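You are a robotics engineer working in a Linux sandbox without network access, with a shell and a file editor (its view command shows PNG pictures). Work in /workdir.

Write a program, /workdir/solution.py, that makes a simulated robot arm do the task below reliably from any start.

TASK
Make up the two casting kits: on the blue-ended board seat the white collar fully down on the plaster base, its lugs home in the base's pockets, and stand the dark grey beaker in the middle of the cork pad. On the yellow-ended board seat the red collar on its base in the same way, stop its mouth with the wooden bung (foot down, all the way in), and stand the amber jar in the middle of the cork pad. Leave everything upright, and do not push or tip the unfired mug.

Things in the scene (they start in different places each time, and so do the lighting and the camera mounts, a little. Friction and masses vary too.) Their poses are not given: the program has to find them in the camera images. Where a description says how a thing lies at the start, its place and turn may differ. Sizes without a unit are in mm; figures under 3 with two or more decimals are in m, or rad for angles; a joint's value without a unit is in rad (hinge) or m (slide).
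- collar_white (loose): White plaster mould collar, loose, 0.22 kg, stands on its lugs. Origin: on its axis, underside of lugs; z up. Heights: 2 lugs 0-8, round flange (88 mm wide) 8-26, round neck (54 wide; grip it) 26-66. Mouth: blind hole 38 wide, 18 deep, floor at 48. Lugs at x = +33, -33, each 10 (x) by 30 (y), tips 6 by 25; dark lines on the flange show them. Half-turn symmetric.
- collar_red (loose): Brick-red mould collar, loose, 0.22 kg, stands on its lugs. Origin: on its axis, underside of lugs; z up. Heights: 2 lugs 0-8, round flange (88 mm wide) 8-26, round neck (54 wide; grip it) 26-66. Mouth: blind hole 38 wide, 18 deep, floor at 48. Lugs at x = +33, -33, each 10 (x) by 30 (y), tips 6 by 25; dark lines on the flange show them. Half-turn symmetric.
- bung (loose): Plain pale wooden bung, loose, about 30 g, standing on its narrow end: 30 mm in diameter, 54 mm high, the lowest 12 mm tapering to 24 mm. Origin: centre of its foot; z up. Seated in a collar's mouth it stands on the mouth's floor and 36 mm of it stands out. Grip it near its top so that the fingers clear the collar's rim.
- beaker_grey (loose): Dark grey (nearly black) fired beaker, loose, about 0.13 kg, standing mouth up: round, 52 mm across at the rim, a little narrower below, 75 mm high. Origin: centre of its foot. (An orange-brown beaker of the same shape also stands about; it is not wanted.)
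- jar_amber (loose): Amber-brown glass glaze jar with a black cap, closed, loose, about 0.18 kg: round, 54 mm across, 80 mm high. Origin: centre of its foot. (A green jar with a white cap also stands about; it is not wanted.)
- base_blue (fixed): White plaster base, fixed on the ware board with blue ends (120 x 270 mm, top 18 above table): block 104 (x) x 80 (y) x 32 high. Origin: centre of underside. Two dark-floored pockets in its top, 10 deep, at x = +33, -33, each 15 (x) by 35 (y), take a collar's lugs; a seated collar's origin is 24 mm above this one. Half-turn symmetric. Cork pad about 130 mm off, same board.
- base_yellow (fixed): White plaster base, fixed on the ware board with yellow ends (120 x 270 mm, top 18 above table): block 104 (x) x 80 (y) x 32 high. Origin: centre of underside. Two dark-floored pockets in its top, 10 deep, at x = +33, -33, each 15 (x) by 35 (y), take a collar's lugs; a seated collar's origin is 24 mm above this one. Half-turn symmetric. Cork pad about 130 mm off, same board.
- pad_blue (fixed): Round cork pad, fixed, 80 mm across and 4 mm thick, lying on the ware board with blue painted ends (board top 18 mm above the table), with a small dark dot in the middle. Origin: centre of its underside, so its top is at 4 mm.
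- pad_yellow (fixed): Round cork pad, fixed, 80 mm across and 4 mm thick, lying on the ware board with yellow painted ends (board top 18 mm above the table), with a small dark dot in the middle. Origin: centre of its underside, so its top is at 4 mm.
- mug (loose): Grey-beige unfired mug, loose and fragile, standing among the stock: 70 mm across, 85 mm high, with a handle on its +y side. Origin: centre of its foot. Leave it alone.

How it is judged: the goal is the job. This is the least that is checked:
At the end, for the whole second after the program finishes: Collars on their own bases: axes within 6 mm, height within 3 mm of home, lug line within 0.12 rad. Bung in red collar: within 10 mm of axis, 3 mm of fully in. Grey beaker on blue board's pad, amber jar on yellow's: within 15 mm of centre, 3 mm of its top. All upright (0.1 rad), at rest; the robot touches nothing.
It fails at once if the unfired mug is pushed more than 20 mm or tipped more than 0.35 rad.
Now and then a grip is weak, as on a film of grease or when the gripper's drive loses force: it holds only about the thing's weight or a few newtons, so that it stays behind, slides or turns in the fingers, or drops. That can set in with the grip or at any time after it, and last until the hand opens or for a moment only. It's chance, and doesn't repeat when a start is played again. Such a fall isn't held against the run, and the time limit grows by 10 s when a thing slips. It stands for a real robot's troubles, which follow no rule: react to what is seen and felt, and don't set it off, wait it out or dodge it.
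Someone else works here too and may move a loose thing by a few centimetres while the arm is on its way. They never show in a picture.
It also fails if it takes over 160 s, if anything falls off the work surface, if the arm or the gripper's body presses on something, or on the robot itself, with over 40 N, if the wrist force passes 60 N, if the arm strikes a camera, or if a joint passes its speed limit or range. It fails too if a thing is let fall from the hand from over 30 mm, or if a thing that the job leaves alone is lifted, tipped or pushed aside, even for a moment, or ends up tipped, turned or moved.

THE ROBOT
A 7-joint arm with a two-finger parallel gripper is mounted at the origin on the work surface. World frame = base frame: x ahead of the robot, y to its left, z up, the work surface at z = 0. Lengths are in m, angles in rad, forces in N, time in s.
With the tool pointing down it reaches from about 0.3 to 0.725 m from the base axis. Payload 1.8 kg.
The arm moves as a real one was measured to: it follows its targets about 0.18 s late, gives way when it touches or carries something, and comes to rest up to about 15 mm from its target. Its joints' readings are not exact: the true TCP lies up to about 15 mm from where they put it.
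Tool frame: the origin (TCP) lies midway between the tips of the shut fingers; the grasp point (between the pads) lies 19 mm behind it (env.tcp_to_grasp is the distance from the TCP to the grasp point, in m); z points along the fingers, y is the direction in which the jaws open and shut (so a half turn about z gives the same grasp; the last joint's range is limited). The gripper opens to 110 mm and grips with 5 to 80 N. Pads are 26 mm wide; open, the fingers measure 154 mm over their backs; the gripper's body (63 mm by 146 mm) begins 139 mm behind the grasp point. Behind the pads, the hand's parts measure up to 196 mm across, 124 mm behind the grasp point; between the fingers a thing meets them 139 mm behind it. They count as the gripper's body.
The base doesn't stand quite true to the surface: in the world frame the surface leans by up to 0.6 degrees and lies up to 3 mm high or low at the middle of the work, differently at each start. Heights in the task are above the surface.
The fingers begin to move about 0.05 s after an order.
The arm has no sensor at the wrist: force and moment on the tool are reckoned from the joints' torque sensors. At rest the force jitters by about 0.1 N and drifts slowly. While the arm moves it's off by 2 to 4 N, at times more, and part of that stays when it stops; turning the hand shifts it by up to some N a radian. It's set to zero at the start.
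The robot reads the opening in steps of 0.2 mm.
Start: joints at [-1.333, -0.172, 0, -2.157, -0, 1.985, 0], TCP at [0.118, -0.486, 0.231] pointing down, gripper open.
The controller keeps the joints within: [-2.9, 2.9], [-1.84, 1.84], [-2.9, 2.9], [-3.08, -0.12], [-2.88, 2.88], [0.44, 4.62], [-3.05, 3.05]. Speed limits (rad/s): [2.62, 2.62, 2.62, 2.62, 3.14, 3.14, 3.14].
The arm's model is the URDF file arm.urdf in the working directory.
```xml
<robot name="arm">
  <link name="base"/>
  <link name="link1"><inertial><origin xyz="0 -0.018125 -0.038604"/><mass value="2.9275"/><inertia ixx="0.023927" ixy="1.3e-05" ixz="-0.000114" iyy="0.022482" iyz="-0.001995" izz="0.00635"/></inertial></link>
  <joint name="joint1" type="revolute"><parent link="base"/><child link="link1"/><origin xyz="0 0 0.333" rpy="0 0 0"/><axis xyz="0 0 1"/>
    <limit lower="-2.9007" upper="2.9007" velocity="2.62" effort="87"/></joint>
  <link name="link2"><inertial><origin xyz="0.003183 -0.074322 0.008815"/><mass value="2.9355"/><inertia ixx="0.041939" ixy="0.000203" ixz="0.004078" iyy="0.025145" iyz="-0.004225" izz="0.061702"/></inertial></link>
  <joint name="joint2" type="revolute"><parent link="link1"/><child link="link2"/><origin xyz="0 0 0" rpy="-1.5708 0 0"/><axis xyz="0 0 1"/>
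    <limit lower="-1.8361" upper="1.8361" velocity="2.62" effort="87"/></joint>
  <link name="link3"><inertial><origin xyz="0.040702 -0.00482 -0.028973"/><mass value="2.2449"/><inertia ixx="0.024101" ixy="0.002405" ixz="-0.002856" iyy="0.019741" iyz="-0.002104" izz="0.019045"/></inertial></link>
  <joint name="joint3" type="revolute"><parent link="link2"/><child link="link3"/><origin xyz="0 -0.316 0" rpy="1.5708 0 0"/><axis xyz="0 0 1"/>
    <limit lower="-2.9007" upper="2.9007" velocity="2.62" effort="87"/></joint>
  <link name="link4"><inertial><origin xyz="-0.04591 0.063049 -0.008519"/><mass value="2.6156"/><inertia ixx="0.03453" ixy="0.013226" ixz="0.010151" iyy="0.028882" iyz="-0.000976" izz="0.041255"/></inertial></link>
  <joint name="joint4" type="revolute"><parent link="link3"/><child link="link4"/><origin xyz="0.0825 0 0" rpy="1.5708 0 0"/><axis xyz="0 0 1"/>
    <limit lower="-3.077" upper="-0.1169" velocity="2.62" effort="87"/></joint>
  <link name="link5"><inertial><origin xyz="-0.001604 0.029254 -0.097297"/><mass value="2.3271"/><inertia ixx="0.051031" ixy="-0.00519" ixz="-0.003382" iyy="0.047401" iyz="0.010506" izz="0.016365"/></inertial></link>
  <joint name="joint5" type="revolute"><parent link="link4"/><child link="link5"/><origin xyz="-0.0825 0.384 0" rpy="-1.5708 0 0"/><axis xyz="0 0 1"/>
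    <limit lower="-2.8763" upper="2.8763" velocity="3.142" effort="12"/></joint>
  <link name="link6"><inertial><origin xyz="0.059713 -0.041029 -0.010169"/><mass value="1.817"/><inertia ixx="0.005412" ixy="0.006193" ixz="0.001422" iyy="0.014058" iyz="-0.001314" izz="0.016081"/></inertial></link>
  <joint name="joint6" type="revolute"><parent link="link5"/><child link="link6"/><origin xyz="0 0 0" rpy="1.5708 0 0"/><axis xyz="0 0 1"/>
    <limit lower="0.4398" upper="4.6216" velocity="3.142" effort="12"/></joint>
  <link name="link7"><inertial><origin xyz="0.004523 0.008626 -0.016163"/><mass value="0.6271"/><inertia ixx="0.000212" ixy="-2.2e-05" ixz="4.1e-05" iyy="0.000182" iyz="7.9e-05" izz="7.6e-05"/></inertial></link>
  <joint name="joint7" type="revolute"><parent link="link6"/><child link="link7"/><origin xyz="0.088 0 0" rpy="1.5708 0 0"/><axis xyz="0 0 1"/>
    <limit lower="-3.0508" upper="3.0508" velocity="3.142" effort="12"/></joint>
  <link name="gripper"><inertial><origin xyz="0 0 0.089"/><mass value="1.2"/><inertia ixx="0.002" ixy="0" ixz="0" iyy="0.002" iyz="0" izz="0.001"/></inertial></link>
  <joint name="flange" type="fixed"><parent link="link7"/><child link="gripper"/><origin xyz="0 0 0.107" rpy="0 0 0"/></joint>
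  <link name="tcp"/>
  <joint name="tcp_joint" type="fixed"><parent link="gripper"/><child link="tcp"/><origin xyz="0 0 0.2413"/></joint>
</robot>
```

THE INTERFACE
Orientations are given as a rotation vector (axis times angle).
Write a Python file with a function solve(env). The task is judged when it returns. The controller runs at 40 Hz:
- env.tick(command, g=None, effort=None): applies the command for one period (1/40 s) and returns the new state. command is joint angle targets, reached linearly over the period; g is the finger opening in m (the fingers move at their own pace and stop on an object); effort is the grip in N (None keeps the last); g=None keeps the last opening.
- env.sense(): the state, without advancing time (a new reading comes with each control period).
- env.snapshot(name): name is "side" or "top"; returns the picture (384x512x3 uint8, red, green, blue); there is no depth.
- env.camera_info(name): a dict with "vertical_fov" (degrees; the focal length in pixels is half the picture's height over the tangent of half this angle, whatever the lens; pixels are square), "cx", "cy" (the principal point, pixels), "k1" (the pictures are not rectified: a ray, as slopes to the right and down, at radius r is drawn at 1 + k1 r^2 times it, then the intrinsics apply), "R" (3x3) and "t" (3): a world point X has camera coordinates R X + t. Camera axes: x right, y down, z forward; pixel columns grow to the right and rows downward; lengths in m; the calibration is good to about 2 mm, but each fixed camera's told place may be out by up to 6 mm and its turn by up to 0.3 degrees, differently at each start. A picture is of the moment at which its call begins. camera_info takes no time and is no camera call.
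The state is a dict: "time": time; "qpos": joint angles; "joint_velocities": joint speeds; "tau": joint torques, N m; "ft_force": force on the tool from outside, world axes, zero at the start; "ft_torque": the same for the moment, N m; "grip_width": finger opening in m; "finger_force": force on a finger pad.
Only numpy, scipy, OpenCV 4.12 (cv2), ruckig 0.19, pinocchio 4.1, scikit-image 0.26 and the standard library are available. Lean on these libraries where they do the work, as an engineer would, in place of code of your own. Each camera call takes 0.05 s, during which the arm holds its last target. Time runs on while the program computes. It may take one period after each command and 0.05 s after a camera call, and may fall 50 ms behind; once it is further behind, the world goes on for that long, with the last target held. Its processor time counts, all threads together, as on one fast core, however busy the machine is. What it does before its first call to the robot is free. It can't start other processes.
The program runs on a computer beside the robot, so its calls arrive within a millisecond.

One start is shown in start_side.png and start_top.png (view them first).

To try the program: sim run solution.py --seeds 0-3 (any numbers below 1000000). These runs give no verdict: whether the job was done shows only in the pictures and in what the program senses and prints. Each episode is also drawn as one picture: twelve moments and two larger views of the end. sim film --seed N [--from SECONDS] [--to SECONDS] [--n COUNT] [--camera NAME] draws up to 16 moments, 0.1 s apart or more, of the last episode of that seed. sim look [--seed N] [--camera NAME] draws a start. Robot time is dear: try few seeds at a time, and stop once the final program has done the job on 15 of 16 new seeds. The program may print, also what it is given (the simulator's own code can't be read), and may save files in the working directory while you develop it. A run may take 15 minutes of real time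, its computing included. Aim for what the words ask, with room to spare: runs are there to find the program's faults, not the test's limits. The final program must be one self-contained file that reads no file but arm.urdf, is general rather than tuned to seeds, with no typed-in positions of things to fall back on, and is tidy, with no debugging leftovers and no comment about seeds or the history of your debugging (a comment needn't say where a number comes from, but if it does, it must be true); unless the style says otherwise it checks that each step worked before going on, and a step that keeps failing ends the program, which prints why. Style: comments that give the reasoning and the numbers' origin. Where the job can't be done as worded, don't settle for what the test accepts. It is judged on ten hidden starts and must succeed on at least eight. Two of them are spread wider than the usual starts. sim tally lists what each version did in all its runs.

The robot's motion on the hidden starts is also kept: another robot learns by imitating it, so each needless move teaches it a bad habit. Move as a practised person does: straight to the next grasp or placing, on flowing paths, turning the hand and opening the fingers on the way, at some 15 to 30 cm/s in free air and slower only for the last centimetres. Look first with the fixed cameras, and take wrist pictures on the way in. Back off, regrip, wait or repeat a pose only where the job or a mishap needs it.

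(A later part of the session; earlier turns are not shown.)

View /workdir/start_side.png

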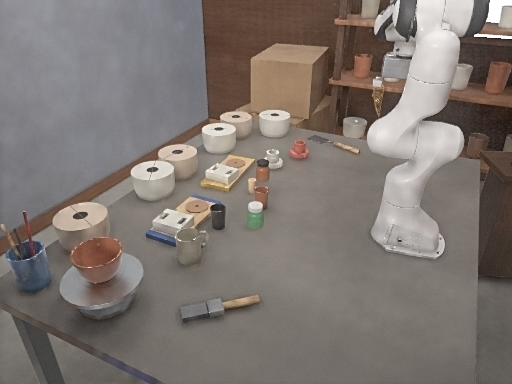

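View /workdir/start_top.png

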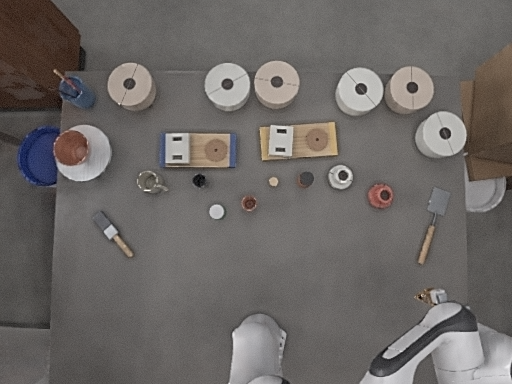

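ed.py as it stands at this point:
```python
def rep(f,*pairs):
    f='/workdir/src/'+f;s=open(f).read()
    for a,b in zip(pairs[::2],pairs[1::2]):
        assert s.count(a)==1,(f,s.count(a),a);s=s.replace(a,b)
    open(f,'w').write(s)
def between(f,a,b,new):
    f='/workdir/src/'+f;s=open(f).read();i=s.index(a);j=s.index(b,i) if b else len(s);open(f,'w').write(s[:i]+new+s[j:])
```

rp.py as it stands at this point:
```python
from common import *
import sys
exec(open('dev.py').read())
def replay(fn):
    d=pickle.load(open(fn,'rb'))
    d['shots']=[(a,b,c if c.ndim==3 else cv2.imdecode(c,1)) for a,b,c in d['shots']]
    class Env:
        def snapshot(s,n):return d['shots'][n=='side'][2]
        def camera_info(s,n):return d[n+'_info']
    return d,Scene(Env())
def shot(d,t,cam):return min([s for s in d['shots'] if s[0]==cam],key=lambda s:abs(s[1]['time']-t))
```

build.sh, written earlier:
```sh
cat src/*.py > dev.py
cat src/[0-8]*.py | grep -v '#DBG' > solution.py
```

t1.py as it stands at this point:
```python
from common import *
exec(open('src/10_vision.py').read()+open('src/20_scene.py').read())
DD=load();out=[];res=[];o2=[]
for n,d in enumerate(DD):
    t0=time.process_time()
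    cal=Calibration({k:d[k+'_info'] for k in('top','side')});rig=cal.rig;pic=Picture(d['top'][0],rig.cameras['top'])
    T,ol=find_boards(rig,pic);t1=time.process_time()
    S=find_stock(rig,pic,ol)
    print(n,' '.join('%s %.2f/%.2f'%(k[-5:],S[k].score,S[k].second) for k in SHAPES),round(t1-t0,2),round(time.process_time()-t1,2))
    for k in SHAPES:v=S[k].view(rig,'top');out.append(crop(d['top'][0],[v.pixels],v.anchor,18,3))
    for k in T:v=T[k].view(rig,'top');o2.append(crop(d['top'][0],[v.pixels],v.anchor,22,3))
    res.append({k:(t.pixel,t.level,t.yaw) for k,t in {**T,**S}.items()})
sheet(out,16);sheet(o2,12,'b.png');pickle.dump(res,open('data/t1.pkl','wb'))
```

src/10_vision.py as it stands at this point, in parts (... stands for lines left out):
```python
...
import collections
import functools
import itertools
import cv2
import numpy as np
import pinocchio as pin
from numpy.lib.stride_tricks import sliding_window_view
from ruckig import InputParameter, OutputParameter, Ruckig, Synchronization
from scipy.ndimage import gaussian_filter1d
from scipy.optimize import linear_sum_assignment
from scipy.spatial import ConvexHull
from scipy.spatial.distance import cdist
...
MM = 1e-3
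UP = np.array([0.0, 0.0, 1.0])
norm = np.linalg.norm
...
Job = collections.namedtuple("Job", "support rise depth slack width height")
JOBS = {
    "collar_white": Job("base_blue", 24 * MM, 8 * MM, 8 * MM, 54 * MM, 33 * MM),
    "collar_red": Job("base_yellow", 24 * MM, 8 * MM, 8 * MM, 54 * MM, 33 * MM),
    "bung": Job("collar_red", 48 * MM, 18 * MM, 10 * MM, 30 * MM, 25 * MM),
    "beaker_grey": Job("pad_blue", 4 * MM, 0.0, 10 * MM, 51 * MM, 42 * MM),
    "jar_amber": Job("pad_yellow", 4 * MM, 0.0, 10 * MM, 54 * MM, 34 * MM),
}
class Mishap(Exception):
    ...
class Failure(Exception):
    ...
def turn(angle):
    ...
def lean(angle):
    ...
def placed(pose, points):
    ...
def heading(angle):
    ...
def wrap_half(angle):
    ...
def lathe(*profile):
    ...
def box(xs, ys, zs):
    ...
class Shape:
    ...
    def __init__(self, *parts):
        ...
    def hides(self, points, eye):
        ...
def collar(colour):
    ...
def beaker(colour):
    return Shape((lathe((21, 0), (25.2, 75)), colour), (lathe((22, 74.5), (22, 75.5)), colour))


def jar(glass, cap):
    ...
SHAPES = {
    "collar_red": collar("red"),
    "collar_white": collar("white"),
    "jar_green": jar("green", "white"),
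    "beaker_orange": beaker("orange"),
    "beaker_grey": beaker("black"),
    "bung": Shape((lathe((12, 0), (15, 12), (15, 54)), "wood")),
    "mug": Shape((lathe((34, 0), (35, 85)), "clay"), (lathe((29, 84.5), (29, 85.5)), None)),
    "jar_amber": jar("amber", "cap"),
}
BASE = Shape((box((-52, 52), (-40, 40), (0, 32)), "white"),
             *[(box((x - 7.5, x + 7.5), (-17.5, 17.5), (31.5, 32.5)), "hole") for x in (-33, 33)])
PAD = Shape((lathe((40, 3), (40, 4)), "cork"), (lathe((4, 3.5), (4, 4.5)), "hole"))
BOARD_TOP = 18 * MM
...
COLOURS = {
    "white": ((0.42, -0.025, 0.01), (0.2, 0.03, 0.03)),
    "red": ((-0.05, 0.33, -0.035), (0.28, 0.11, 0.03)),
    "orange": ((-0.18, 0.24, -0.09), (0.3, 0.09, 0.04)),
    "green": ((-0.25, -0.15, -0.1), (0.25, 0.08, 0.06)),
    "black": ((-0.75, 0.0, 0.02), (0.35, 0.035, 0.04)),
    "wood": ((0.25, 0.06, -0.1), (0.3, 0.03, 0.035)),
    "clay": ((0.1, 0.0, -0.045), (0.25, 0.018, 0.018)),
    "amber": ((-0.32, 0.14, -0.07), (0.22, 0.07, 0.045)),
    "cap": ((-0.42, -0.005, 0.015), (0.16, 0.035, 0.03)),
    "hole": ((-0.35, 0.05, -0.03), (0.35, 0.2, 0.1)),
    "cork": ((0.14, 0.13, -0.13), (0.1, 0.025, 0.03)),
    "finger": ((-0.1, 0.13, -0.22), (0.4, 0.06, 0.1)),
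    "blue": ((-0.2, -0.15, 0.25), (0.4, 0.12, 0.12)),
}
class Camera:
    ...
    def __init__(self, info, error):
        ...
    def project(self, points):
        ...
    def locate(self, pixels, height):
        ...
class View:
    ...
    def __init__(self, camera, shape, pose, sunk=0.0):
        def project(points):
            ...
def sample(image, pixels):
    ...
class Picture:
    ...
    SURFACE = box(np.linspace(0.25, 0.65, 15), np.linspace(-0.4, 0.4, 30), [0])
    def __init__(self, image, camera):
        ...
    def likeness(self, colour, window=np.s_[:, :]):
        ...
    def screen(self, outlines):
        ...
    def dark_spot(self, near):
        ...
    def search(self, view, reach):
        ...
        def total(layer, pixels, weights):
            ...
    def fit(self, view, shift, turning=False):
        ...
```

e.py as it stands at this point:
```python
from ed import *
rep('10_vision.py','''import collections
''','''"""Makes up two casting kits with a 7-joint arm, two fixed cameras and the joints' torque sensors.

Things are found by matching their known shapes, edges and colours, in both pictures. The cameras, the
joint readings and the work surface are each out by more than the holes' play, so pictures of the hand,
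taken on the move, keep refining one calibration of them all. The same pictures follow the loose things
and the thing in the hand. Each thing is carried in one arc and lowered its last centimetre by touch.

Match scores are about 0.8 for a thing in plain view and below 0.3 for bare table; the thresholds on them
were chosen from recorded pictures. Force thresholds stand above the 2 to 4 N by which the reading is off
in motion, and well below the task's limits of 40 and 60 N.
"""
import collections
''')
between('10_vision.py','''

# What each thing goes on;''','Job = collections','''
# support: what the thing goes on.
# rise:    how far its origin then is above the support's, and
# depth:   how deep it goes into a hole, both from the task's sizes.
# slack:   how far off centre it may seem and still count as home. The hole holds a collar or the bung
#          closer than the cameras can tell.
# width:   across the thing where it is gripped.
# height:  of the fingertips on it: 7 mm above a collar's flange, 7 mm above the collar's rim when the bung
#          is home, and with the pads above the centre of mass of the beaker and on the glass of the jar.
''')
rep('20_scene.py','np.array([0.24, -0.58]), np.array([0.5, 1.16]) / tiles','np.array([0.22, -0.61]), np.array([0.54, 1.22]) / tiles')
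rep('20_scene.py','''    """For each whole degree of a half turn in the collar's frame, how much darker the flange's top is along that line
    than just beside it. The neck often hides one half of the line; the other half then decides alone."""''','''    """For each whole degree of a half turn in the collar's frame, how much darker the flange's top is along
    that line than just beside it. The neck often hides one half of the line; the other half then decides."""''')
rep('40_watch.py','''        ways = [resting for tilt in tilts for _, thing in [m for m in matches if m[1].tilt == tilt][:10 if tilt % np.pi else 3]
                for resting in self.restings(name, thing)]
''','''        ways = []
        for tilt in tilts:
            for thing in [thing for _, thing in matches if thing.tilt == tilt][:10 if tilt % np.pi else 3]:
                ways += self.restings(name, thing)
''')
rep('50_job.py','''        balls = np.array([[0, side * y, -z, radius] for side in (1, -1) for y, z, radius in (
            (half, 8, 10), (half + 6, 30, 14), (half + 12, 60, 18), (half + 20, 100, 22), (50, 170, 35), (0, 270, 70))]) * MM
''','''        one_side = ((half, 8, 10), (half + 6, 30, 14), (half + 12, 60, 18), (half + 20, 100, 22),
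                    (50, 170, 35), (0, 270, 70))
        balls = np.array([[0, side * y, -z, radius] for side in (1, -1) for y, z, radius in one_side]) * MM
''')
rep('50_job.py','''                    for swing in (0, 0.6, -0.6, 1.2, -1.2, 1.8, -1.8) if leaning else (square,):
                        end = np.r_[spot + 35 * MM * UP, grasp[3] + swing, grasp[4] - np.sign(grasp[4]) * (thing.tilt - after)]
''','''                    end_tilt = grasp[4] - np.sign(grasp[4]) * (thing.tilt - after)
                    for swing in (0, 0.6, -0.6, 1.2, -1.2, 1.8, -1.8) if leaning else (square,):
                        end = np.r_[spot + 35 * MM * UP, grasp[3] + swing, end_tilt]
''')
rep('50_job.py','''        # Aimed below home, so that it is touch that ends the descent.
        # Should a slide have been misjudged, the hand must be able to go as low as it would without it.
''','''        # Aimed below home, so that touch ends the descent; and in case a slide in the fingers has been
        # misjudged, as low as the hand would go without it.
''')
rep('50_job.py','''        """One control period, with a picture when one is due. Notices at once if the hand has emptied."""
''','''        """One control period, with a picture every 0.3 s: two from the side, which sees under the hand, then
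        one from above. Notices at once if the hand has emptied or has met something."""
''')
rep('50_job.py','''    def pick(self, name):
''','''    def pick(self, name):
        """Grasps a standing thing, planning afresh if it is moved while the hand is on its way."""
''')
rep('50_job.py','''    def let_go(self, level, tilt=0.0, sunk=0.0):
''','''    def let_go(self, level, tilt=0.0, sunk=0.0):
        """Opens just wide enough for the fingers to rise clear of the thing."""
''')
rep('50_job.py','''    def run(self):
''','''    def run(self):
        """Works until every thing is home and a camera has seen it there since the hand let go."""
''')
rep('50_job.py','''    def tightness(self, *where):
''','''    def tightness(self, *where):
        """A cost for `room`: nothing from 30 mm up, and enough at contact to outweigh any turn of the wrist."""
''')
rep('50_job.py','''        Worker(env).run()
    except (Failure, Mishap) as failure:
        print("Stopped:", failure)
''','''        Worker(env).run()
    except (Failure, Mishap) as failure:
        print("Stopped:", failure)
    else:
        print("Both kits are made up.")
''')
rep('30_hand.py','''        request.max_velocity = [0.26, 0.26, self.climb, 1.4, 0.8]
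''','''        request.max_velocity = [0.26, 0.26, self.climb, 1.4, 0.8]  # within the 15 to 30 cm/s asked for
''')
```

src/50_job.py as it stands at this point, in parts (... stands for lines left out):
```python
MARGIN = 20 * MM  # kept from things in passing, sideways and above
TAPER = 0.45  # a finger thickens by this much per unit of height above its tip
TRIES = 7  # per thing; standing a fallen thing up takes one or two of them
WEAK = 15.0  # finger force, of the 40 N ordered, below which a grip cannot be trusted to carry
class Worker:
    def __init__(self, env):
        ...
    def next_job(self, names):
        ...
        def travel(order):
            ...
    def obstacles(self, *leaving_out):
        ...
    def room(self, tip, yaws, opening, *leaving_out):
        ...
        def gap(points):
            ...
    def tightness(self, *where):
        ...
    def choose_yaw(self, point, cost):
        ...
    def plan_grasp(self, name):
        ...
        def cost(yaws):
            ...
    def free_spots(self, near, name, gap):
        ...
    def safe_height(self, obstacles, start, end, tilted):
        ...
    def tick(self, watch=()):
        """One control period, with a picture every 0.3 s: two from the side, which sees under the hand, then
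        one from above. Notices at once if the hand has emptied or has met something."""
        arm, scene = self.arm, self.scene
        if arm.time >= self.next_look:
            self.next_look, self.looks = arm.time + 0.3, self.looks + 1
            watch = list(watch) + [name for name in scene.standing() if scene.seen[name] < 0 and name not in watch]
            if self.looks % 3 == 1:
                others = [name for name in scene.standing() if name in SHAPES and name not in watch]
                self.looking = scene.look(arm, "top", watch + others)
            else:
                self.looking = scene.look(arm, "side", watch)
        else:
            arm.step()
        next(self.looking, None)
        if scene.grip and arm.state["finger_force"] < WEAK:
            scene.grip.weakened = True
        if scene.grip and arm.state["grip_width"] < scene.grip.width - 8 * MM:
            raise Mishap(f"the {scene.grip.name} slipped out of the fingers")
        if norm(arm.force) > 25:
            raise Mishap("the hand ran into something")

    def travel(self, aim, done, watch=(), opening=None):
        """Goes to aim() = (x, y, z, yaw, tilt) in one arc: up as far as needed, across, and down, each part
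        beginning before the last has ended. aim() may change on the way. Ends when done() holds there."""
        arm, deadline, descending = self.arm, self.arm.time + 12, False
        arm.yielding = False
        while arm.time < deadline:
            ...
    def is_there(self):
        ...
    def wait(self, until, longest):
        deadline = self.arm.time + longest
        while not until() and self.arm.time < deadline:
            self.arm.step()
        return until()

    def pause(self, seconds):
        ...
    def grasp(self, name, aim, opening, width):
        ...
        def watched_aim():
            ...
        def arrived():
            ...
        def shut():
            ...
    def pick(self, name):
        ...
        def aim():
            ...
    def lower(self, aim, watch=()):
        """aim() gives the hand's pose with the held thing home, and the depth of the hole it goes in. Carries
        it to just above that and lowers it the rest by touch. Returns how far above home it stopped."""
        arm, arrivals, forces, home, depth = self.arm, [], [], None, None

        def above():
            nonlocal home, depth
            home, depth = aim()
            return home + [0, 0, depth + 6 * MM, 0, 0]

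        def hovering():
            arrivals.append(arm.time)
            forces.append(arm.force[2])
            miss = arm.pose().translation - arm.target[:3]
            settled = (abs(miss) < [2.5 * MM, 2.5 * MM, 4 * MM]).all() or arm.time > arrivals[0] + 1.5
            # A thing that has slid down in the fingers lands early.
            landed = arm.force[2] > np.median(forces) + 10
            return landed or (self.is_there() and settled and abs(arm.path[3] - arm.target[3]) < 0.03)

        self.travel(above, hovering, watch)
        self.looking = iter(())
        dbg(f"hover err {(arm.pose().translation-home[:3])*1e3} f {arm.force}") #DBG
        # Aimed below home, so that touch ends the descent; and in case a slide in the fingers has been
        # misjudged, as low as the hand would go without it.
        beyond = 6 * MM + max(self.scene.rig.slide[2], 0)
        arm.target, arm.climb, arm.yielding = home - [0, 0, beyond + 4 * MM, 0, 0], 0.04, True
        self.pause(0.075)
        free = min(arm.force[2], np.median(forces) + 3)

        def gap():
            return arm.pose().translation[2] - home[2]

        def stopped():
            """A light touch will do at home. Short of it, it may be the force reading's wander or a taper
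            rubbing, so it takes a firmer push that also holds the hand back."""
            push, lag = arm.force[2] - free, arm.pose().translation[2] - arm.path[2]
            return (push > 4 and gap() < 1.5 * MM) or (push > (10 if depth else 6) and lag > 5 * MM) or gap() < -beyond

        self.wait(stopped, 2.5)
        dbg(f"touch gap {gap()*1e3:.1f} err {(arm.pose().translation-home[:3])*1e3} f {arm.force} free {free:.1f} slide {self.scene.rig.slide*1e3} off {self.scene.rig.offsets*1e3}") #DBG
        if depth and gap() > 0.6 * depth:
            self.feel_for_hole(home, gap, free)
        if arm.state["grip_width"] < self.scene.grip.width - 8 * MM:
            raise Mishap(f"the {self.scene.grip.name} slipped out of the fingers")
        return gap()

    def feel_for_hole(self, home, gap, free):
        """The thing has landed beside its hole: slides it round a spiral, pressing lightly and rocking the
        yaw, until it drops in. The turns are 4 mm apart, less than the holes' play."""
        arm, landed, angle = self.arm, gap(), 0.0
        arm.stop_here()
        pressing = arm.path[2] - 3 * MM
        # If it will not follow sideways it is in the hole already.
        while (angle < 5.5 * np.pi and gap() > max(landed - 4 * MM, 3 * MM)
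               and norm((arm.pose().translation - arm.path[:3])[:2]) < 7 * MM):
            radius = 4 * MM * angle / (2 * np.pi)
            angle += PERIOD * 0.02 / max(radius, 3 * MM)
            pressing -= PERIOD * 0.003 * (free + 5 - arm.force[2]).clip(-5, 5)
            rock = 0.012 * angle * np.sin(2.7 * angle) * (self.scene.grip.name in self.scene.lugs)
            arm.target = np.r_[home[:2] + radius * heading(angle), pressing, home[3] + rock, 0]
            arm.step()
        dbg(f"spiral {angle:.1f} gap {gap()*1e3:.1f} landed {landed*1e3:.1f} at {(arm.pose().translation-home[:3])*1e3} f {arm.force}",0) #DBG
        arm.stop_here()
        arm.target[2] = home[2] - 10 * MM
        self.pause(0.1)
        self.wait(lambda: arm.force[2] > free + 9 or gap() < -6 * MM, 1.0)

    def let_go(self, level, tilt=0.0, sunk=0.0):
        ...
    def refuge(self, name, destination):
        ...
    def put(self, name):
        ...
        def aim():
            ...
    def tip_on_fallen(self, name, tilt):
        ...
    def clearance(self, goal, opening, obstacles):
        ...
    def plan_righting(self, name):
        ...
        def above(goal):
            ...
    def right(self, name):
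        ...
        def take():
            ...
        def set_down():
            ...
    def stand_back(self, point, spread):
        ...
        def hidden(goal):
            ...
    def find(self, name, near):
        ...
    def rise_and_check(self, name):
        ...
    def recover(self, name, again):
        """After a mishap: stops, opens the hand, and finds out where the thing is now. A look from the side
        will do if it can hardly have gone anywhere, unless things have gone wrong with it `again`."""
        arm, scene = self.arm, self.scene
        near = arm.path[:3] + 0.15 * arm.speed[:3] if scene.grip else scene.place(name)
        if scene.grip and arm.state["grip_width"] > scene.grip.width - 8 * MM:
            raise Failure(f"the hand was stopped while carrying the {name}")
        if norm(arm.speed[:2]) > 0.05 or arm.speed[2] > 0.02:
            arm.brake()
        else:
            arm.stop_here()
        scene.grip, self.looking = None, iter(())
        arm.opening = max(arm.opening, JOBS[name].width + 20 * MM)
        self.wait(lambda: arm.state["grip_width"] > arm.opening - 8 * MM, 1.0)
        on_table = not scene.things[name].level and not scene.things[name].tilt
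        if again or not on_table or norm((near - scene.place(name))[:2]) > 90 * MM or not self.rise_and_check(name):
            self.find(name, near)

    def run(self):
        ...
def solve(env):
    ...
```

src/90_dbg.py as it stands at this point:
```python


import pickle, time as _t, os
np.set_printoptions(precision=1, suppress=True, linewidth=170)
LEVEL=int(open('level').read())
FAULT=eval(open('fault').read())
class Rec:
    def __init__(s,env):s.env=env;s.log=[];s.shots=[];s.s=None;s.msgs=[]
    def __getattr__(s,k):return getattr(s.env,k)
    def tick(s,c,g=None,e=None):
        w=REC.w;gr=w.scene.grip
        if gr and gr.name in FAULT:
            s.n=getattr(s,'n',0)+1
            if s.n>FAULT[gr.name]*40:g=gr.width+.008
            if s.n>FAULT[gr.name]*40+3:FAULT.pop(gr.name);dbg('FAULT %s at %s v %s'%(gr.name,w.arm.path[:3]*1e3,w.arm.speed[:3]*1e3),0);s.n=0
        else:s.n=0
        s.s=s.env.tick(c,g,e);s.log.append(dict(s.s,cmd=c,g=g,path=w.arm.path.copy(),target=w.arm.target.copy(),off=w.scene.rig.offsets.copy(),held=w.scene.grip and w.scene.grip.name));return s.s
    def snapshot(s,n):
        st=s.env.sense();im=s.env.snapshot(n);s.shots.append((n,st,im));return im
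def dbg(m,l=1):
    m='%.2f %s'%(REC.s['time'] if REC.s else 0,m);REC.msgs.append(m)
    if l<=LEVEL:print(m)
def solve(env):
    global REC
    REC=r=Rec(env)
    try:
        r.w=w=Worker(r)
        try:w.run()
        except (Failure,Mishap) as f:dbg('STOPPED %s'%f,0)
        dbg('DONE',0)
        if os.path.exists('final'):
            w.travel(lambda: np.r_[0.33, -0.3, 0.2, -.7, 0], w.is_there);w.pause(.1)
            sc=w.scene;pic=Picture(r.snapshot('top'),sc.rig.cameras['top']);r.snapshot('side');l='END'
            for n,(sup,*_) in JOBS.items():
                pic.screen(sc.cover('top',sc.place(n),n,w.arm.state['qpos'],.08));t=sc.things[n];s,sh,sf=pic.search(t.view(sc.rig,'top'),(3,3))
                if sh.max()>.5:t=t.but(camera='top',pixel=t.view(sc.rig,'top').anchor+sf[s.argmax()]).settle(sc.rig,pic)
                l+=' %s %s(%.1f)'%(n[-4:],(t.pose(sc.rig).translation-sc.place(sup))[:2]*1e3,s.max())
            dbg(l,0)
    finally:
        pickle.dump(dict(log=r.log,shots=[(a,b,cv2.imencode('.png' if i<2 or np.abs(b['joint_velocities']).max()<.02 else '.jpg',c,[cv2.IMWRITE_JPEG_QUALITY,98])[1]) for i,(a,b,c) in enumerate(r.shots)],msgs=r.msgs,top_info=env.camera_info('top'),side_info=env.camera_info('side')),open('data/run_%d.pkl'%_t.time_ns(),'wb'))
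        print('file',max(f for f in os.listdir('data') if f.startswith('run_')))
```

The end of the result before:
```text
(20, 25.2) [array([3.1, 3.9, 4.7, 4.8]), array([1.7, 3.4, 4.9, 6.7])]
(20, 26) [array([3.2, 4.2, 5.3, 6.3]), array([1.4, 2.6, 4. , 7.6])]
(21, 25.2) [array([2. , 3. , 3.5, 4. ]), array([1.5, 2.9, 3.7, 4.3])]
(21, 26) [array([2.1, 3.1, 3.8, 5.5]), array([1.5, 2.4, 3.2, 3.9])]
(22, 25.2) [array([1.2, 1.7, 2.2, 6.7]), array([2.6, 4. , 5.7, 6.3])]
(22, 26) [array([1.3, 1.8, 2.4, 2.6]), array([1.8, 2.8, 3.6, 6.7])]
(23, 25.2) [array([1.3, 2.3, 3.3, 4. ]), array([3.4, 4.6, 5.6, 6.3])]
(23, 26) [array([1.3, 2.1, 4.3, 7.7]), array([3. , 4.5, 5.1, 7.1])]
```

```bash
cd /workdir && python3 -c "
from ed import *
rep('10_vision.py','(25.2, 75)','(26, 75)')
rep('10_vision.py',\"those it leaves out (beaker's foot, jar's shoulder and cap) are measured in pictures.\",\"those it leaves out (beaker's foot and wall, jar's cap) are measured in pictures.\")"; sh build.sh; echo "{'jar_amber':.9,'bung':.9}" > fault; sim run dev.py --seeds 60,61,64,65 | cut -c1-220 | grep -v -e drawn -e file -e printed -e cand; echo '{}' > fault
```

```text
seed 60: ran (33.58 s, 3.13 s of it while the program computed)
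  peaks (forces smoothed over 0.04 s; joint_speed as a share of its limit): {'wrist_N': 11.81, 'joint_speed': 0.42}
    13.29 weak 1.0 refuge [698.7  16.5  20.6] None from [642.3 123.1 161.2]
    13.29 FAULT jar_amber at [645.4 117.4 161.2] v [ 124.8 -228.1    0. ]
    13.4 s: the jar_amber slipped out of the fingers; looking again
    22.30 weak 0.6 refuge [600.  240.   -0.9] 0.0 from [577.7 250.3 149.3]
    22.30 FAULT bung at [582.3 245.8 149.3] v [ 184.7 -180.8   -1.9]
    22.4 s: the bung slipped out of the fingers; looking again
    30.42 STOPPED the jar_amber has fallen where the hand cannot take it without pushing something else
    30.42 DONE
    32.04 END hite [0.9 2.7](0.8) _red [1.4 2.6](0.8) bung [-86.5 110.9](1.0) grey [ 3.1 -2.1](0.7) mber [-189.9  -73.8](0.5)
seed 61: ran (50.47 s, 3.14 s of it while the program computed)
  peaks (forces smoothed over 0.04 s; joint_speed as a share of its limit): {'wrist_N': 13.37, 'joint_speed': 0.63}; upsets: ['collar_white was moved 24 mm at 2.5 s']
    2.77 collar_white moved by [ 0.4 23.3 -0. ] side sc 0.75 here 0.59 share 0.67
    9.72 weak 0.9 refuge [540.  -80.   -4.2] 0.0 from [ 599.1 -244.4  160.1]
    9.72 FAULT jar_amber at [ 600.2 -238.   160.1] v [ 41.1 257.2   0. ]
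    9.9 s: the jar_amber slipped out of the fingers; looking again
    12.62 collar_red moved by [-7.3  0.2 -0. ] top sc 0.81 here 0.81 share 0.61
    21.25 right jar_amber grasp [463.3 -20.3  12.4] -1.05 0.75 end [460.  -40.   30.3] -1.05 -0.82
    38.17 weak 0.7 refuge [634.6 226.   86.3] None from [619.5 202.4 148.4]
    38.17 FAULT bung at [622.  206.4 147.9] v [ 94.6 150.4 -30. ]
    42.90 spiral 15.0 gap 18.3 landed 17.8 at [ 0.7  6.  18.3] f [ 0.9 -1.5  5.9]
    43.4 s: the bung did not go home; looking again
    43.75 bung moved by [-6.3 -1.4 -0. ] side sc 0.46 here 0.46 share 0.86
    46.08 DONE
    48.83 END hite [-2.5  1.8](0.9) _red [-3.7 -1.4](0.5) bung [-2.7 -0.9](0.7) grey [-1.8  2.6](0.6) mber [-1.5  1.6](0.6)
seed 64: ran (23.77 s, 4.72 s of it while the program computed)
  peaks (forces smoothed over 0.04 s; joint_speed as a share of its limit): {'wrist_N': 7.72, 'joint_speed': 0.39}; upsets: ['collar_white was moved 25 mm at 5.8 s']
    6.99 collar_white moved by [24.3 -4.9 -0.2] side sc 0.72 here 0.17 share 1.00
    9.32 weak 12.2 refuge [550.4 419.8  -2.4] 0.0 from [550.6 419.8  34. ]
    10.3 s: the collar_white slipped out of the fingers; looking again
    18.09 STOPPED cannot find the collar_white again
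    18.09 DONE
    22.27 END hite [-114.1  624.3](0.2) _red [-2.2  0.7](0.7) bung [-183.4 -398.7](1.0) grey [-187.2  402.1](0.8) mber [-216.3  149.2](0.7)
seed 65: ran (57.16 s, 3.61 s of it while the program computed)
  peaks (forces smoothed over 0.04 s; joint_speed as a share of its limit): {'wrist_N': 10.53, 'joint_speed': 0.6}; upsets: ['collar_white was moved 23 mm at 2.5 s']
    2.48 collar_white moved by [15.5 15.8 -0. ] side sc 0.77 here 0.39 share 0.82
    10.16 weak 3.8 refuge [661.7 247.6  19.8] None from [582.3 236.1 116.2]
    10.16 FAULT jar_amber at [588.8 237.  116.1] v [257.1  38.4  -7.5]
    10.3 s: the jar_amber slipped out of the fingers; looking again
    27.08 weak 14.1 refuge [ 398.5 -182.1   -2.6] 0.0 from [ 398.5 -182.    27.7]
    27.93 FAULT bung at [ 398.3 -181.9   46.6] v [  0.   0. -40.]
    28.2 s: the grip on the bung went weak; set it down to take it afresh
    32.28 right jar_amber grasp [484.  128.9  14.3] 0.00 -0.00 end [440.  140.   32.2] -1.26 -0.00
    38.83 right jar_amber grasp [439.8 143.1  13.9] -1.31 -0.75 end [439.8 143.1  31.9] -1.31 0.82
    52.46 DONE
    55.43 END hite [-1.6  2.8](0.8) _red [-4.9  1.2](0.5) bung [-1.5  1.6](0.7) grey [2.7 0. ](0.5) mber [0.8 1.3](0.6)
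4 run
```

```bash
cd /workdir && for f in $(ls data/run_* | tail -4); do python3 -c "
import pickle;d=pickle.load(open('$f','rb'));print('$f',d['msgs'][-3][:80])
if 'cannot find' in ' '.join(d['msgs']):print('\n'.join(m[:170] for m in d['msgs'] if float(m.split()[0])>6.5))"; done; sim film --seed 64 --from 8.8 --to 11.8 --n 12 --camera side; cat lg.py
```

```text
data/run_1799223966555194909.pkl 18.09 STOPPED cannot find the collar_white again
6.82 touch gap 1.1 err [-0.   0.7  1.1] f [-1.8  0.1 -2. ] free -6.5 slide [ 0.5 -0.2 -0.2] off [ 3.2  2.   4.4 -9.3  3.  -3.1 -0.2]
6.97 plan collar_white [525.8 423.6  -1.9] yaw 0.78 open 0.094
6.99 collar_white moved by [24.3 -4.9 -0.2] side sc 0.72 here 0.17 share 1.00
6.99 plan collar_white [550.3 418.8  -2.1] yaw 0.45 open 0.093
8.89 close collar_white err [ 0.7  0.2 -0. ] seen 8.87 climb 0.2 f 1.7
9.17 shut w 51.2 ff 40.0 err [1.5 0.8 1.4]
9.32 weak 12.2 refuge [550.4 419.8  -2.4] 0.0 from [550.6 419.8  34. ]
9.52   held [1 5] 0.51 here 0.27 share 0.72 slide [0. 0. 0.]
9.52 hover err [0.6 0.1 8.7] f [-0.5 -1.3 -4.7]
10.29 touch gap -5.5 err [-0.2 -0.2 -5.5] f [-1.3 -2.   1.7] free -2.5 slide [-0.2 -0.  17.4] off [ 1.2  1.1  7.5 -9.6  6.7 -5.  -0.3]
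14.14   cand 1.13 [ 610.1 -190.    91.7] level 0.051 yaw 0.00 tilt 1.57
14.14   cand 1.10 [ 671.1 -184.4  105.6] level 0.042 yaw 0.00 tilt 3.14
14.14   cand 1.08 [ 761.8 -577.7   40.5] level 0.000 yaw 3.93 tilt 1.57
14.14   cand 1.07 [ 697.3 -612.9   47.4] level 0.000 yaw 1.83 tilt 1.97
16.51   cand 1.05 [ 698.6 -555.    40.6] level 0.000 yaw 4.71 tilt 1.57
16.51   cand 1.02 [ 692.8 -635.1   40.8] level 0.000 yaw 3.40 tilt 1.57
16.51   cand 1.02 [ 692.9 -635.1   40.8] level 0.000 yaw 3.40 tilt 1.57
16.51   cand 1.02 [ 627.5 -672.6   40.8] level 0.000 yaw 0.26 tilt 1.57
18.09   cand 1.06 [ 622.3 -653.5   40.8] level 0.000 yaw 0.26 tilt 1.57
18.09   cand 1.03 [ 692.8 -635.2   40.8] level 0.000 yaw 3.40 tilt 1.57
18.09   cand 1.01 [ 698.4 -555.    40.6] level 0.000 yaw 4.71 tilt 1.57
18.09   cand 0.98 [ 757.1 -572.    40.4] level 0.000 yaw 3.93 tilt 1.57
18.09 STOPPED cannot find the collar_white again
18.09 DONE
22.27 END hite [-114.1  624.3](0.2) _red [-2.2  0.7](0.7) bung [-183.4 -398.7](1.0) grey [-187.2  402.1](0.8) mber [-216.3  149.2](0.7)
data/run_1799223990542613027.pkl 30.42 STOPPED the jar_amber has fallen where the hand cannot take it without pus
data/run_1799224000798590699.pkl 45.25   cand 1.24 [ 685.5 -135.8   29.3] level 0.018 yaw 1.83 tilt 1.57
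data/run_1799224113125643301.pkl 51.41 touch gap -1.7 err [-1.2 -0.2 -1.7] f [-1.2 -2.4  8.8] free -3.5 slide [-0
picture: /workdir/pics/part_2_64.png
from t3 import *
import sys
np.set_printoptions(precision=1)
d=pickle.load(open(sys.argv[1] if sys.argv[1]!='-' else sorted(glob.glob('data/run_*'))[-1],'rb'));L=d['log']
t=np.array([s['time'] for s in L]);dt=np.diff(t);print(t[0],np.round(sorted(dt)[-12:],3))
for a,b in zip(sys.argv[2::2],sys.argv[3::2]):
  for s in L[::int(__import__('os').environ.get('K',2))]:
    if float(a)<s['time']<float(b):print('%.2f'%s['time'],s['target'][:3]*1e3,s['path'][:3]*1e3,'%.2f'%s['path'][3],(tcp_pose(s['qpos']+s['off']).translation-s['path'][:3])*1e3,s['ft_force'],'%.1f %.1f'%(s['grip_width']*1e3,s['finger_force']))
  print()
```

View /workdir/pics/part_2_64.png

```bash
cd /workdir && K=1 python3 lg.py data/run_1799223966555194909.pkl 9.0 10.6
```

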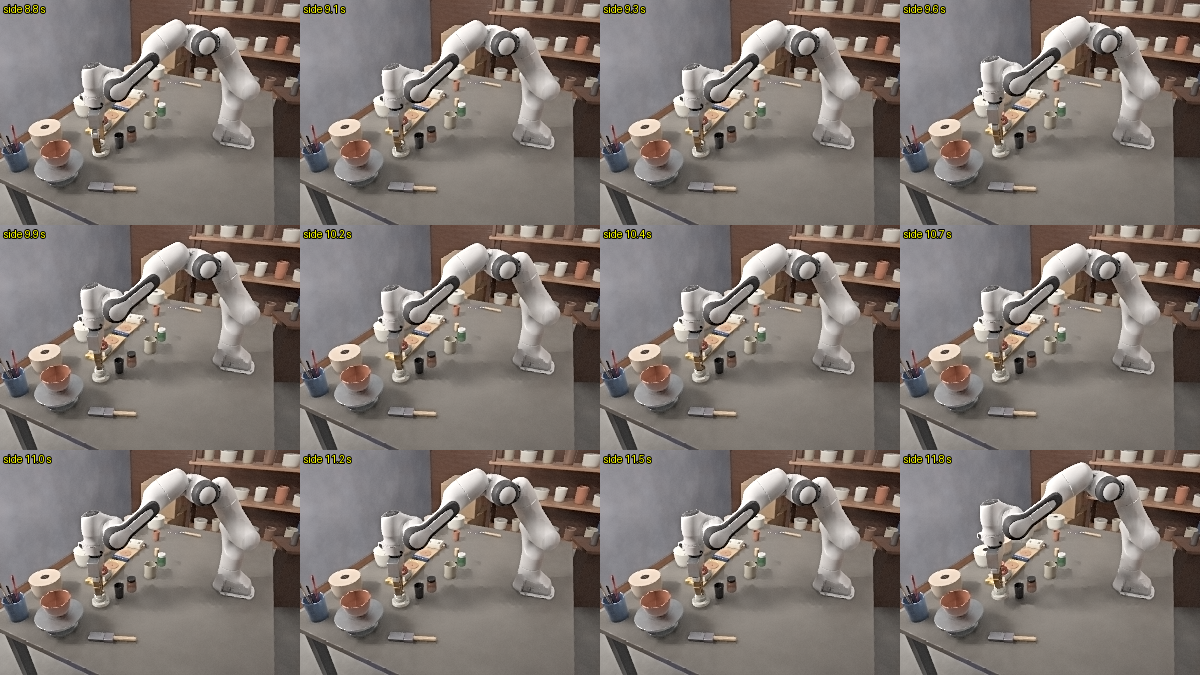

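```text
0.9667 [0.1 0.1 0.1 0.1 0.1 0.1 0.1 0.1 0.1 1.1 1.4 1.5]
9.02 [550.6 419.8  30.6] [550.6 419.8  30.6] 0.45 [1.1 0.5 0.1] [ 0.6 -1.6 -2.4] 76.1 0.0
9.04 [550.6 419.8  30.6] [550.6 419.8  30.6] 0.45 [1.2 0.7 0.7] [ 0.3 -1.7 -2.2] 67.1 0.0
9.07 [550.6 419.8  30.6] [550.6 419.8  30.6] 0.45 [1.4 0.8 1.1] [ 1.2 -1.3 -2.2] 57.6 0.0
9.09 [550.6 419.8  30.6] [550.6 419.8  30.6] 0.45 [1.6 0.8 1.5] [-0.2  0.9 -4.6] 51.2 40.0
9.12 [550.6 419.8  30.6] [550.6 419.8  30.6] 0.45 [1.6 0.8 1.6] [ 1.  -1.5 -5.1] 51.2 40.0
9.14 [550.6 419.8  30.6] [550.6 419.8  30.6] 0.45 [1.5 0.8 1.4] [ 2.1 -1.4 -1.7] 51.2 40.0
9.17 [550.6 419.8  30.6] [550.6 419.8  30.6] 0.45 [1.5 0.8 1.4] [ 1.6 -1.  -4.7] 51.2 40.0
9.19 [550.6 419.8 159.6] [550.6 419.8  30.6] 0.45 [1.5 0.8 1.4] [ 1.4 -1.5 -2.3] 51.2 40.0
9.27 [550.6 419.8 159.3] [550.6 419.8  31.6] 0.45 [1.5 0.4 0.1] [ 1.4 -1.6 -3.7] 51.2 40.0
9.29 [550.6 419.8 159.3] [550.6 419.8  32.6] 0.45 [ 1.5  0.4 -0.9] [ 1.4 -1.6 -3.7] 50.8 29.8
9.32 [550.6 419.8 159.3] [550.6 419.8  34. ] 0.45 [ 1.5  0.4 -2.2] [ 1.9 -1.6 -5.2] 51.9 12.2
9.34 [552.1 420.6  37.8] [550.6 419.8  35.9] 0.45 [ 1.6  0.5 -3.6] [ 1.  -1.6 -6.1] 52.3 7.9
9.37 [552.1 420.6  37.8] [550.6 419.8  38.2] 0.45 [ 1.6  0.5 -5.1] [ 0.4 -1.5 -6.3] 52.5 6.8
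9.39 [552.1 420.6  37.8] [550.8 419.9  40.8] 0.45 [ 1.4  0.5 -6.2] [ 0.5 -2.8 -6.7] 52.5 6.4
9.42 [552.1 420.6  37.8] [551.1 420.1  43.7] 0.45 [ 1.2  0.3 -6.8] [-0.4 -2.4 -6.5] 52.3 6.3
9.44 [552.1 420.6  37.8] [551.4 420.2  46.6] 0.45 [ 0.9  0.2 -6.9] [-1.  -2.  -6.3] 52.1 6.2
9.47 [552.1 420.6  37.8] [551.7 420.4  49.6] 0.45 [ 0.6  0.  -6.6] [-1.5 -1.2 -5.1] 51.9 6.2
9.49 [552.1 420.6  37.8] [551.9 420.5  52.6] 0.45 [ 0.5 -0.  -5.8] [-0.4 -1.7 -4.2] 51.7 6.2
9.52 [552.1 420.6  37.8] [552.  420.6  55.3] 0.45 [ 0.4 -0.  -4.7] [-0.4 -0.8 -4.1] 51.4 6.2
9.59 [552.2 420.7  22.3] [552.1 420.6  61.8] 0.45 [0.8 0.2 0. ] [-0.2 -1.6 -2.1] 49.3 6.0
9.62 [552.2 420.7  22.3] [552.2 420.6  63. ] 0.45 [0.8 0.2 1.9] [-0.6 -1.5 -2.2] 35.1 0.0
9.64 [552.2 420.7  22.3] [552.2 420.7  63.8] 0.45 [0.7 0.2 3.7] [ 0.7 -1.9 -1.5] 20.7 0.0
9.67 [552.2 420.7  22.3] [552.2 420.7  64. ] 0.45 [0.7 0.2 5.4] [ 0.1 -1.6 -0.7] 12.2 0.0
9.69 [552.2 420.7  22.3] [552.2 420.7  63.9] 0.45 [0.6 0.1 6.5] [ 0.2 -0.8 -1.2] 7.2 0.0
9.72 [552.2 420.7  22.3] [552.2 420.7  63.3] 0.45 [0.5 0.  7.2] [ 0.5 -0.7 -1.1] 4.4 0.0
9.74 [552.2 420.7  22.3] [552.2 420.7  62.6] 0.45 [ 0.2 -0.1  7.2] [ 0.4 -0.2 -1. ] 2.6 0.0
9.77 [552.2 420.7  22.3] [552.2 420.7  61.6] 0.45 [-0.2 -0.4  6.6] [-0.7 -0.6 -1.2] 1.5 0.0
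9.79 [552.2 420.7  22.3] [552.2 420.7  60.6] 0.45 [-0.6 -0.7  5.6] [-0.8  0.2 -1. ] 0.9 0.0
9.82 [552.2 420.7  22.3] [552.2 420.7  59.6] 0.45 [-0.9 -0.9  4.2] [-0.4 -0.7 -1.3] 0.4 0.0
9.84 [552.2 420.7  22.3] [552.2 420.7  58.6] 0.45 [-1.  -1.   2.8] [-0.5 -2.  -1.6] 0.4 0.0
9.87 [552.2 420.7  22.3] [552.2 420.7  57.6] 0.45 [-0.9 -0.8  1.5] [-1.4 -3.6 -2.4] 0.4 0.0
9.89 [552.2 420.7  22.3] [552.2 420.7  56.6] 0.45 [-0.6 -0.6  0.5] [-0.5 -3.6 -3.2] 0.4 0.0
9.92 [552.2 420.7  22.3] [552.2 420.7  55.6] 0.45 [-0.3 -0.4 -0.1] [ 0.4 -3.4 -2.9] 0.4 0.0
9.94 [552.2 420.7  22.3] [552.2 420.7  54.6] 0.45 [-0.1 -0.2 -0.4] [ 1.4 -3.6 -2. ] 0.4 0.0
9.97 [552.2 420.7  22.3] [552.2 420.7  53.6] 0.45 [ 0.1 -0.1 -0.4] [ 0.8 -2.8 -2.6] 0.4 0.0
9.99 [552.2 420.7  22.3] [552.2 420.7  52.6] 0.45 [ 0.1 -0.1 -0.2] [ 0.3 -2.3 -3.3] 0.4 0.0
10.02 [552.2 420.7  22.3] [552.2 420.7  51.6] 0.45 [-0.  -0.1  0.3] [-0.  -1.5 -3.1] 0.4 0.0
10.04 [552.2 420.7  22.3] [552.2 420.7  50.6] 0.45 [-0.1 -0.2  0.9] [-0.8 -1.5 -2.3] 0.4 0.0
10.07 [552.2 420.7  22.3] [552.2 420.7  49.6] 0.45 [-0.2 -0.3  1.5] [-0.8 -1.5 -2.1] 0.4 0.0
10.09 [552.2 420.7  22.3] [552.2 420.7  48.6] 0.45 [-0.2 -0.3  2.1] [-0.7 -1.1 -1.6] 0.4 0.0
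10.12 [552.2 420.7  22.3] [552.2 420.7  47.6] 0.45 [-0.3 -0.3  2.7] [-0.7 -1.4 -1.7] 0.4 0.0
10.14 [552.2 420.7  22.3] [552.2 420.7  46.6] 0.45 [-0.2 -0.3  3.1] [-0.6 -1.1 -2.4] 0.4 0.0
10.17 [552.2 420.7  22.3] [552.2 420.7  45.6] 0.45 [-0.2 -0.3  3.4] [-0.1 -0.7 -1.8] 0.4 0.0
10.19 [552.2 420.7  22.3] [552.2 420.7  44.6] 0.45 [-0.3 -0.3  3.5] [-0.4  0.5 -2.8] 0.4 0.0
10.22 [552.2 420.7  22.3] [552.2 420.7  43.6] 0.45 [-0.3 -0.4  3.5] [-0.1  0.8 -2.6] 0.4 0.0
10.24 [552.2 420.7  22.3] [552.2 420.7  42.6] 0.45 [-0.4 -0.4  3.4] [-0.6 -1.4 -2.8] 0.4 0.0
10.27 [552.2 420.7  22.3] [552.2 420.7  41.6] 0.45 [-0.4 -0.4  3.3] [-1.6 -2.3  1.5] 0.4 2.9
10.29 [552.2 420.7  22.3] [552.2 420.7  40.6] 0.45 [-0.2 -0.2  3.6] [-2.  -3.1  5.6] 0.4 4.9
10.32 [552.  420.4  44.2] [552.  420.4  44.2] 0.45 [ 0.1  0.1 -0.1] [-2.3 -3.7  5.9] 0.4 4.7
10.34 [552.  420.4  44.2] [552.  420.4  44.2] 0.45 [ 0.2  0.2 -0. ] [-2.5 -3.6  5.5] 0.4 3.9
10.37 [552.  420.4  44.2] [552.  420.4  44.2] 0.45 [0.3 0.3 0.3] [-2.  -3.   2.9] 3.5 3.3
10.39 [552.  420.4  44.2] [552.  420.4  44.2] 0.45 [0.4 0.4 0.8] [-1.4 -3.   0.2] 9.6 3.2
10.42 [552.  420.4  44.2] [552.  420.4  44.2] 0.45 [0.6 0.5 1.4] [-1.  -2.7 -3.6] 17.2 18.9
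10.44 [552.  420.4  44.2] [552.  420.4  44.2] 0.45 [0.7 0.6 1.7] [-0.6 -1.9 -4.1] 21.6 33.2
10.47 [552.  420.4  44.2] [552.  420.4  44.2] 0.45 [0.7 0.6 1.7] [-1.  -2.4 -2.4] 22.2 33.8
10.49 [552.  420.4  44.2] [552.  420.4  44.2] 0.45 [0.7 0.6 1.7] [ 0.  -2.  -2.3] 22.2 33.9
10.52 [552.  420.4  44.2] [552.  420.4  44.2] 0.45 [0.7 0.6 1.7] [-0.3 -2.1 -2.3] 22.2 33.7
10.54 [552.  420.4  44.2] [552.  420.4  44.2] 0.45 [0.7 0.6 1.7] [-0.2 -2.1 -2.3] 22.2 33.8
10.57 [552.  420.4  44.2] [552.  420.4  44.2] 0.45 [0.7 0.6 1.7] [-0.1 -2.1 -2.4] 22.2 33.8
10.59 [552.  420.4  44.2] [552.  420.4  44.2] 0.45 [0.7 0.6 1.7] [-0.2 -2.1 -2.1] 22.2 33.8
```

```bash
cd /workdir && cat > e.py <<'E'
from ed import *
rep('50_job.py','''        """One control period, with a picture every 0.3 s: two from the side, which sees under the hand, then
        one from above. Notices at once if the hand has emptied or has met something."""
''','''        """One control period, with a picture every 0.3 s: two from the side, which sees under the hand, then
        one from above."""
''')
rep('50_job.py','''        next(self.looking, None)
        if scene.grip and arm.state["finger_force"] < WEAK:
            scene.grip.weakened = True
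        if scene.grip and arm.state["grip_width"] < scene.grip.width - 8 * MM:
            raise Mishap(f"the {scene.grip.name} slipped out of the fingers")
        if norm(arm.force) > 25:
            raise Mishap("the hand ran into something")
''','''        next(self.looking, None)
        self.feel_grip()
        if norm(arm.force) > 25:
            raise Mishap("the hand ran into something")

    def feel_grip(self):
        """Notices at once if the hand has emptied. Sliding from the jar's glass to its cap takes only 6 mm
        off the opening, and sliding up the beaker's taper adds to it."""
        state, grip = self.arm.state, self.scene.grip
        if grip:
            grip.weakened |= state["finger_force"] < WEAK
            if state["grip_width"] < grip.width - 8 * MM:
                raise Mishap(f"the {grip.name} slipped out of the fingers")
''')
rep('50_job.py','''            self.arm.step()
        return until()
''','''            self.arm.step()
            self.feel_grip()
        return until()
''')
rep('50_job.py','''            arm.target = np.r_[home[:2] + radius * heading(angle), pressing, home[3] + rock, 0]
            arm.step()
''','''            arm.target = np.r_[home[:2] + radius * heading(angle), pressing, home[3] + rock, 0]
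            arm.step()
            self.feel_grip()
''')
rep('50_job.py','''        if arm.state["grip_width"] < self.scene.grip.width - 8 * MM:
            raise Mishap(f"the {self.scene.grip.name} slipped out of the fingers")
        return gap()
''','''        return gap()
''')
rep('50_job.py','''            return landed or (self.is_there() and settled and abs(arm.path[3] - arm.target[3]) < 0.03)
''','''            turned, rising = abs(arm.path[3] - arm.target[3]) < 0.03, arm.speed[2] > 0.02
            return landed or (self.is_there() and settled and turned and not rising)
''')
rep('50_job.py','''        arm.opening = max(arm.opening, JOBS[name].width + 20 * MM)
        self.wait(lambda: arm.state["grip_width"] > arm.opening - 8 * MM, 1.0)
''','''        arm.opening = opening = max(arm.opening, JOBS[name].width + 20 * MM)
        if not self.wait(lambda: arm.state["grip_width"] > opening - 8 * MM, 0.6):
            # The tips have got into a mouth, and would carry the thing by it: draw them out shut.
            arm.opening = 0.0
            self.pause(0.2)
            arm.target[2], arm.climb, arm.yielding = arm.path[2] + 50 * MM, 0.1, False
            self.wait(self.is_there, 2.0)
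            arm.opening = opening
''')
rep('90_dbg.py','''            if s.n>FAULT[gr.name]*40:g=gr.width+.008
            if s.n>FAULT[gr.name]*40+3:''','''            if s.n>FAULT[gr.name][0]*40:g=gr.width+.005
            if s.n>sum(FAULT[gr.name])*40:''')
E
python3 e.py; sh build.sh; cat > t21.py <<'E'
from rp import *
d,sc=replay('data/run_1799223990542613027.pkl');print('\n'.join(m[:150] for m in d['msgs'] if 'cand' in m))
L=[crop(shot(d,17,'top')[2],[],sc.rig.cameras['top'].project(sc.place('pad_yellow')+[-.1,0,0]),80,4),crop(shot(d,17,'side')[2],[],sc.rig.cameras['side'].project(sc.place('pad_yellow')+[-.1,0,0]),80,4)]
sheet(L,2)
E
python3 t21.py
```

View /workdir/a.png

```text
15.29   cand 0.86 [697.8  29.7  43.5] level 0.018 yaw 1.57 tilt 1.57
15.29   cand 0.51 [ 540.6 -154.5   47.2] level 0.023 yaw 3.40 tilt 1.57
15.29   cand 0.41 [ 311.9 -454.6   -3.2] level 0.000 yaw 0.00 tilt 0.00
15.29   cand 0.38 [ 542.6 -162.9   47.2] level 0.023 yaw 3.40 tilt 1.57
17.93   cand 1.24 [466.9 -78.   25.1] level 0.000 yaw 1.05 tilt 1.57
17.93   cand 1.18 [507.8 -57.3  25.1] level 0.000 yaw 2.62 tilt 1.57
17.93   cand 1.17 [500.2 -20.3  25. ] level 0.000 yaw 4.19 tilt 1.57
17.93   cand 1.12 [446.6 -34.3  25.1] level 0.000 yaw 6.02 tilt 1.57
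18.75   cand 1.23 [508.6 -56.5  25.1] level 0.000 yaw 2.62 tilt 1.57
18.75   cand 1.19 [467.1 -78.2  25.1] level 0.000 yaw 1.05 tilt 1.57
18.75   cand 1.13 [499.6 -21.9  25. ] level 0.000 yaw 4.19 tilt 1.57
18.75   cand 1.10 [448.1 -31.   25.1] level 0.000 yaw 5.76 tilt 1.57
24.27   cand 2.16 [596.  258.7  14.3] level 0.000 yaw 1.57 tilt 1.57
24.27   cand 2.07 [597.  312.9  14.3] level 0.000 yaw 4.71 tilt 1.57
24.27   cand 1.89 [601.2 312.9  14.3] level 0.000 yaw 4.45 tilt 1.57
24.27   cand 1.87 [589.4 259.6  14.3] level 0.000 yaw 1.31 tilt 1.57
```

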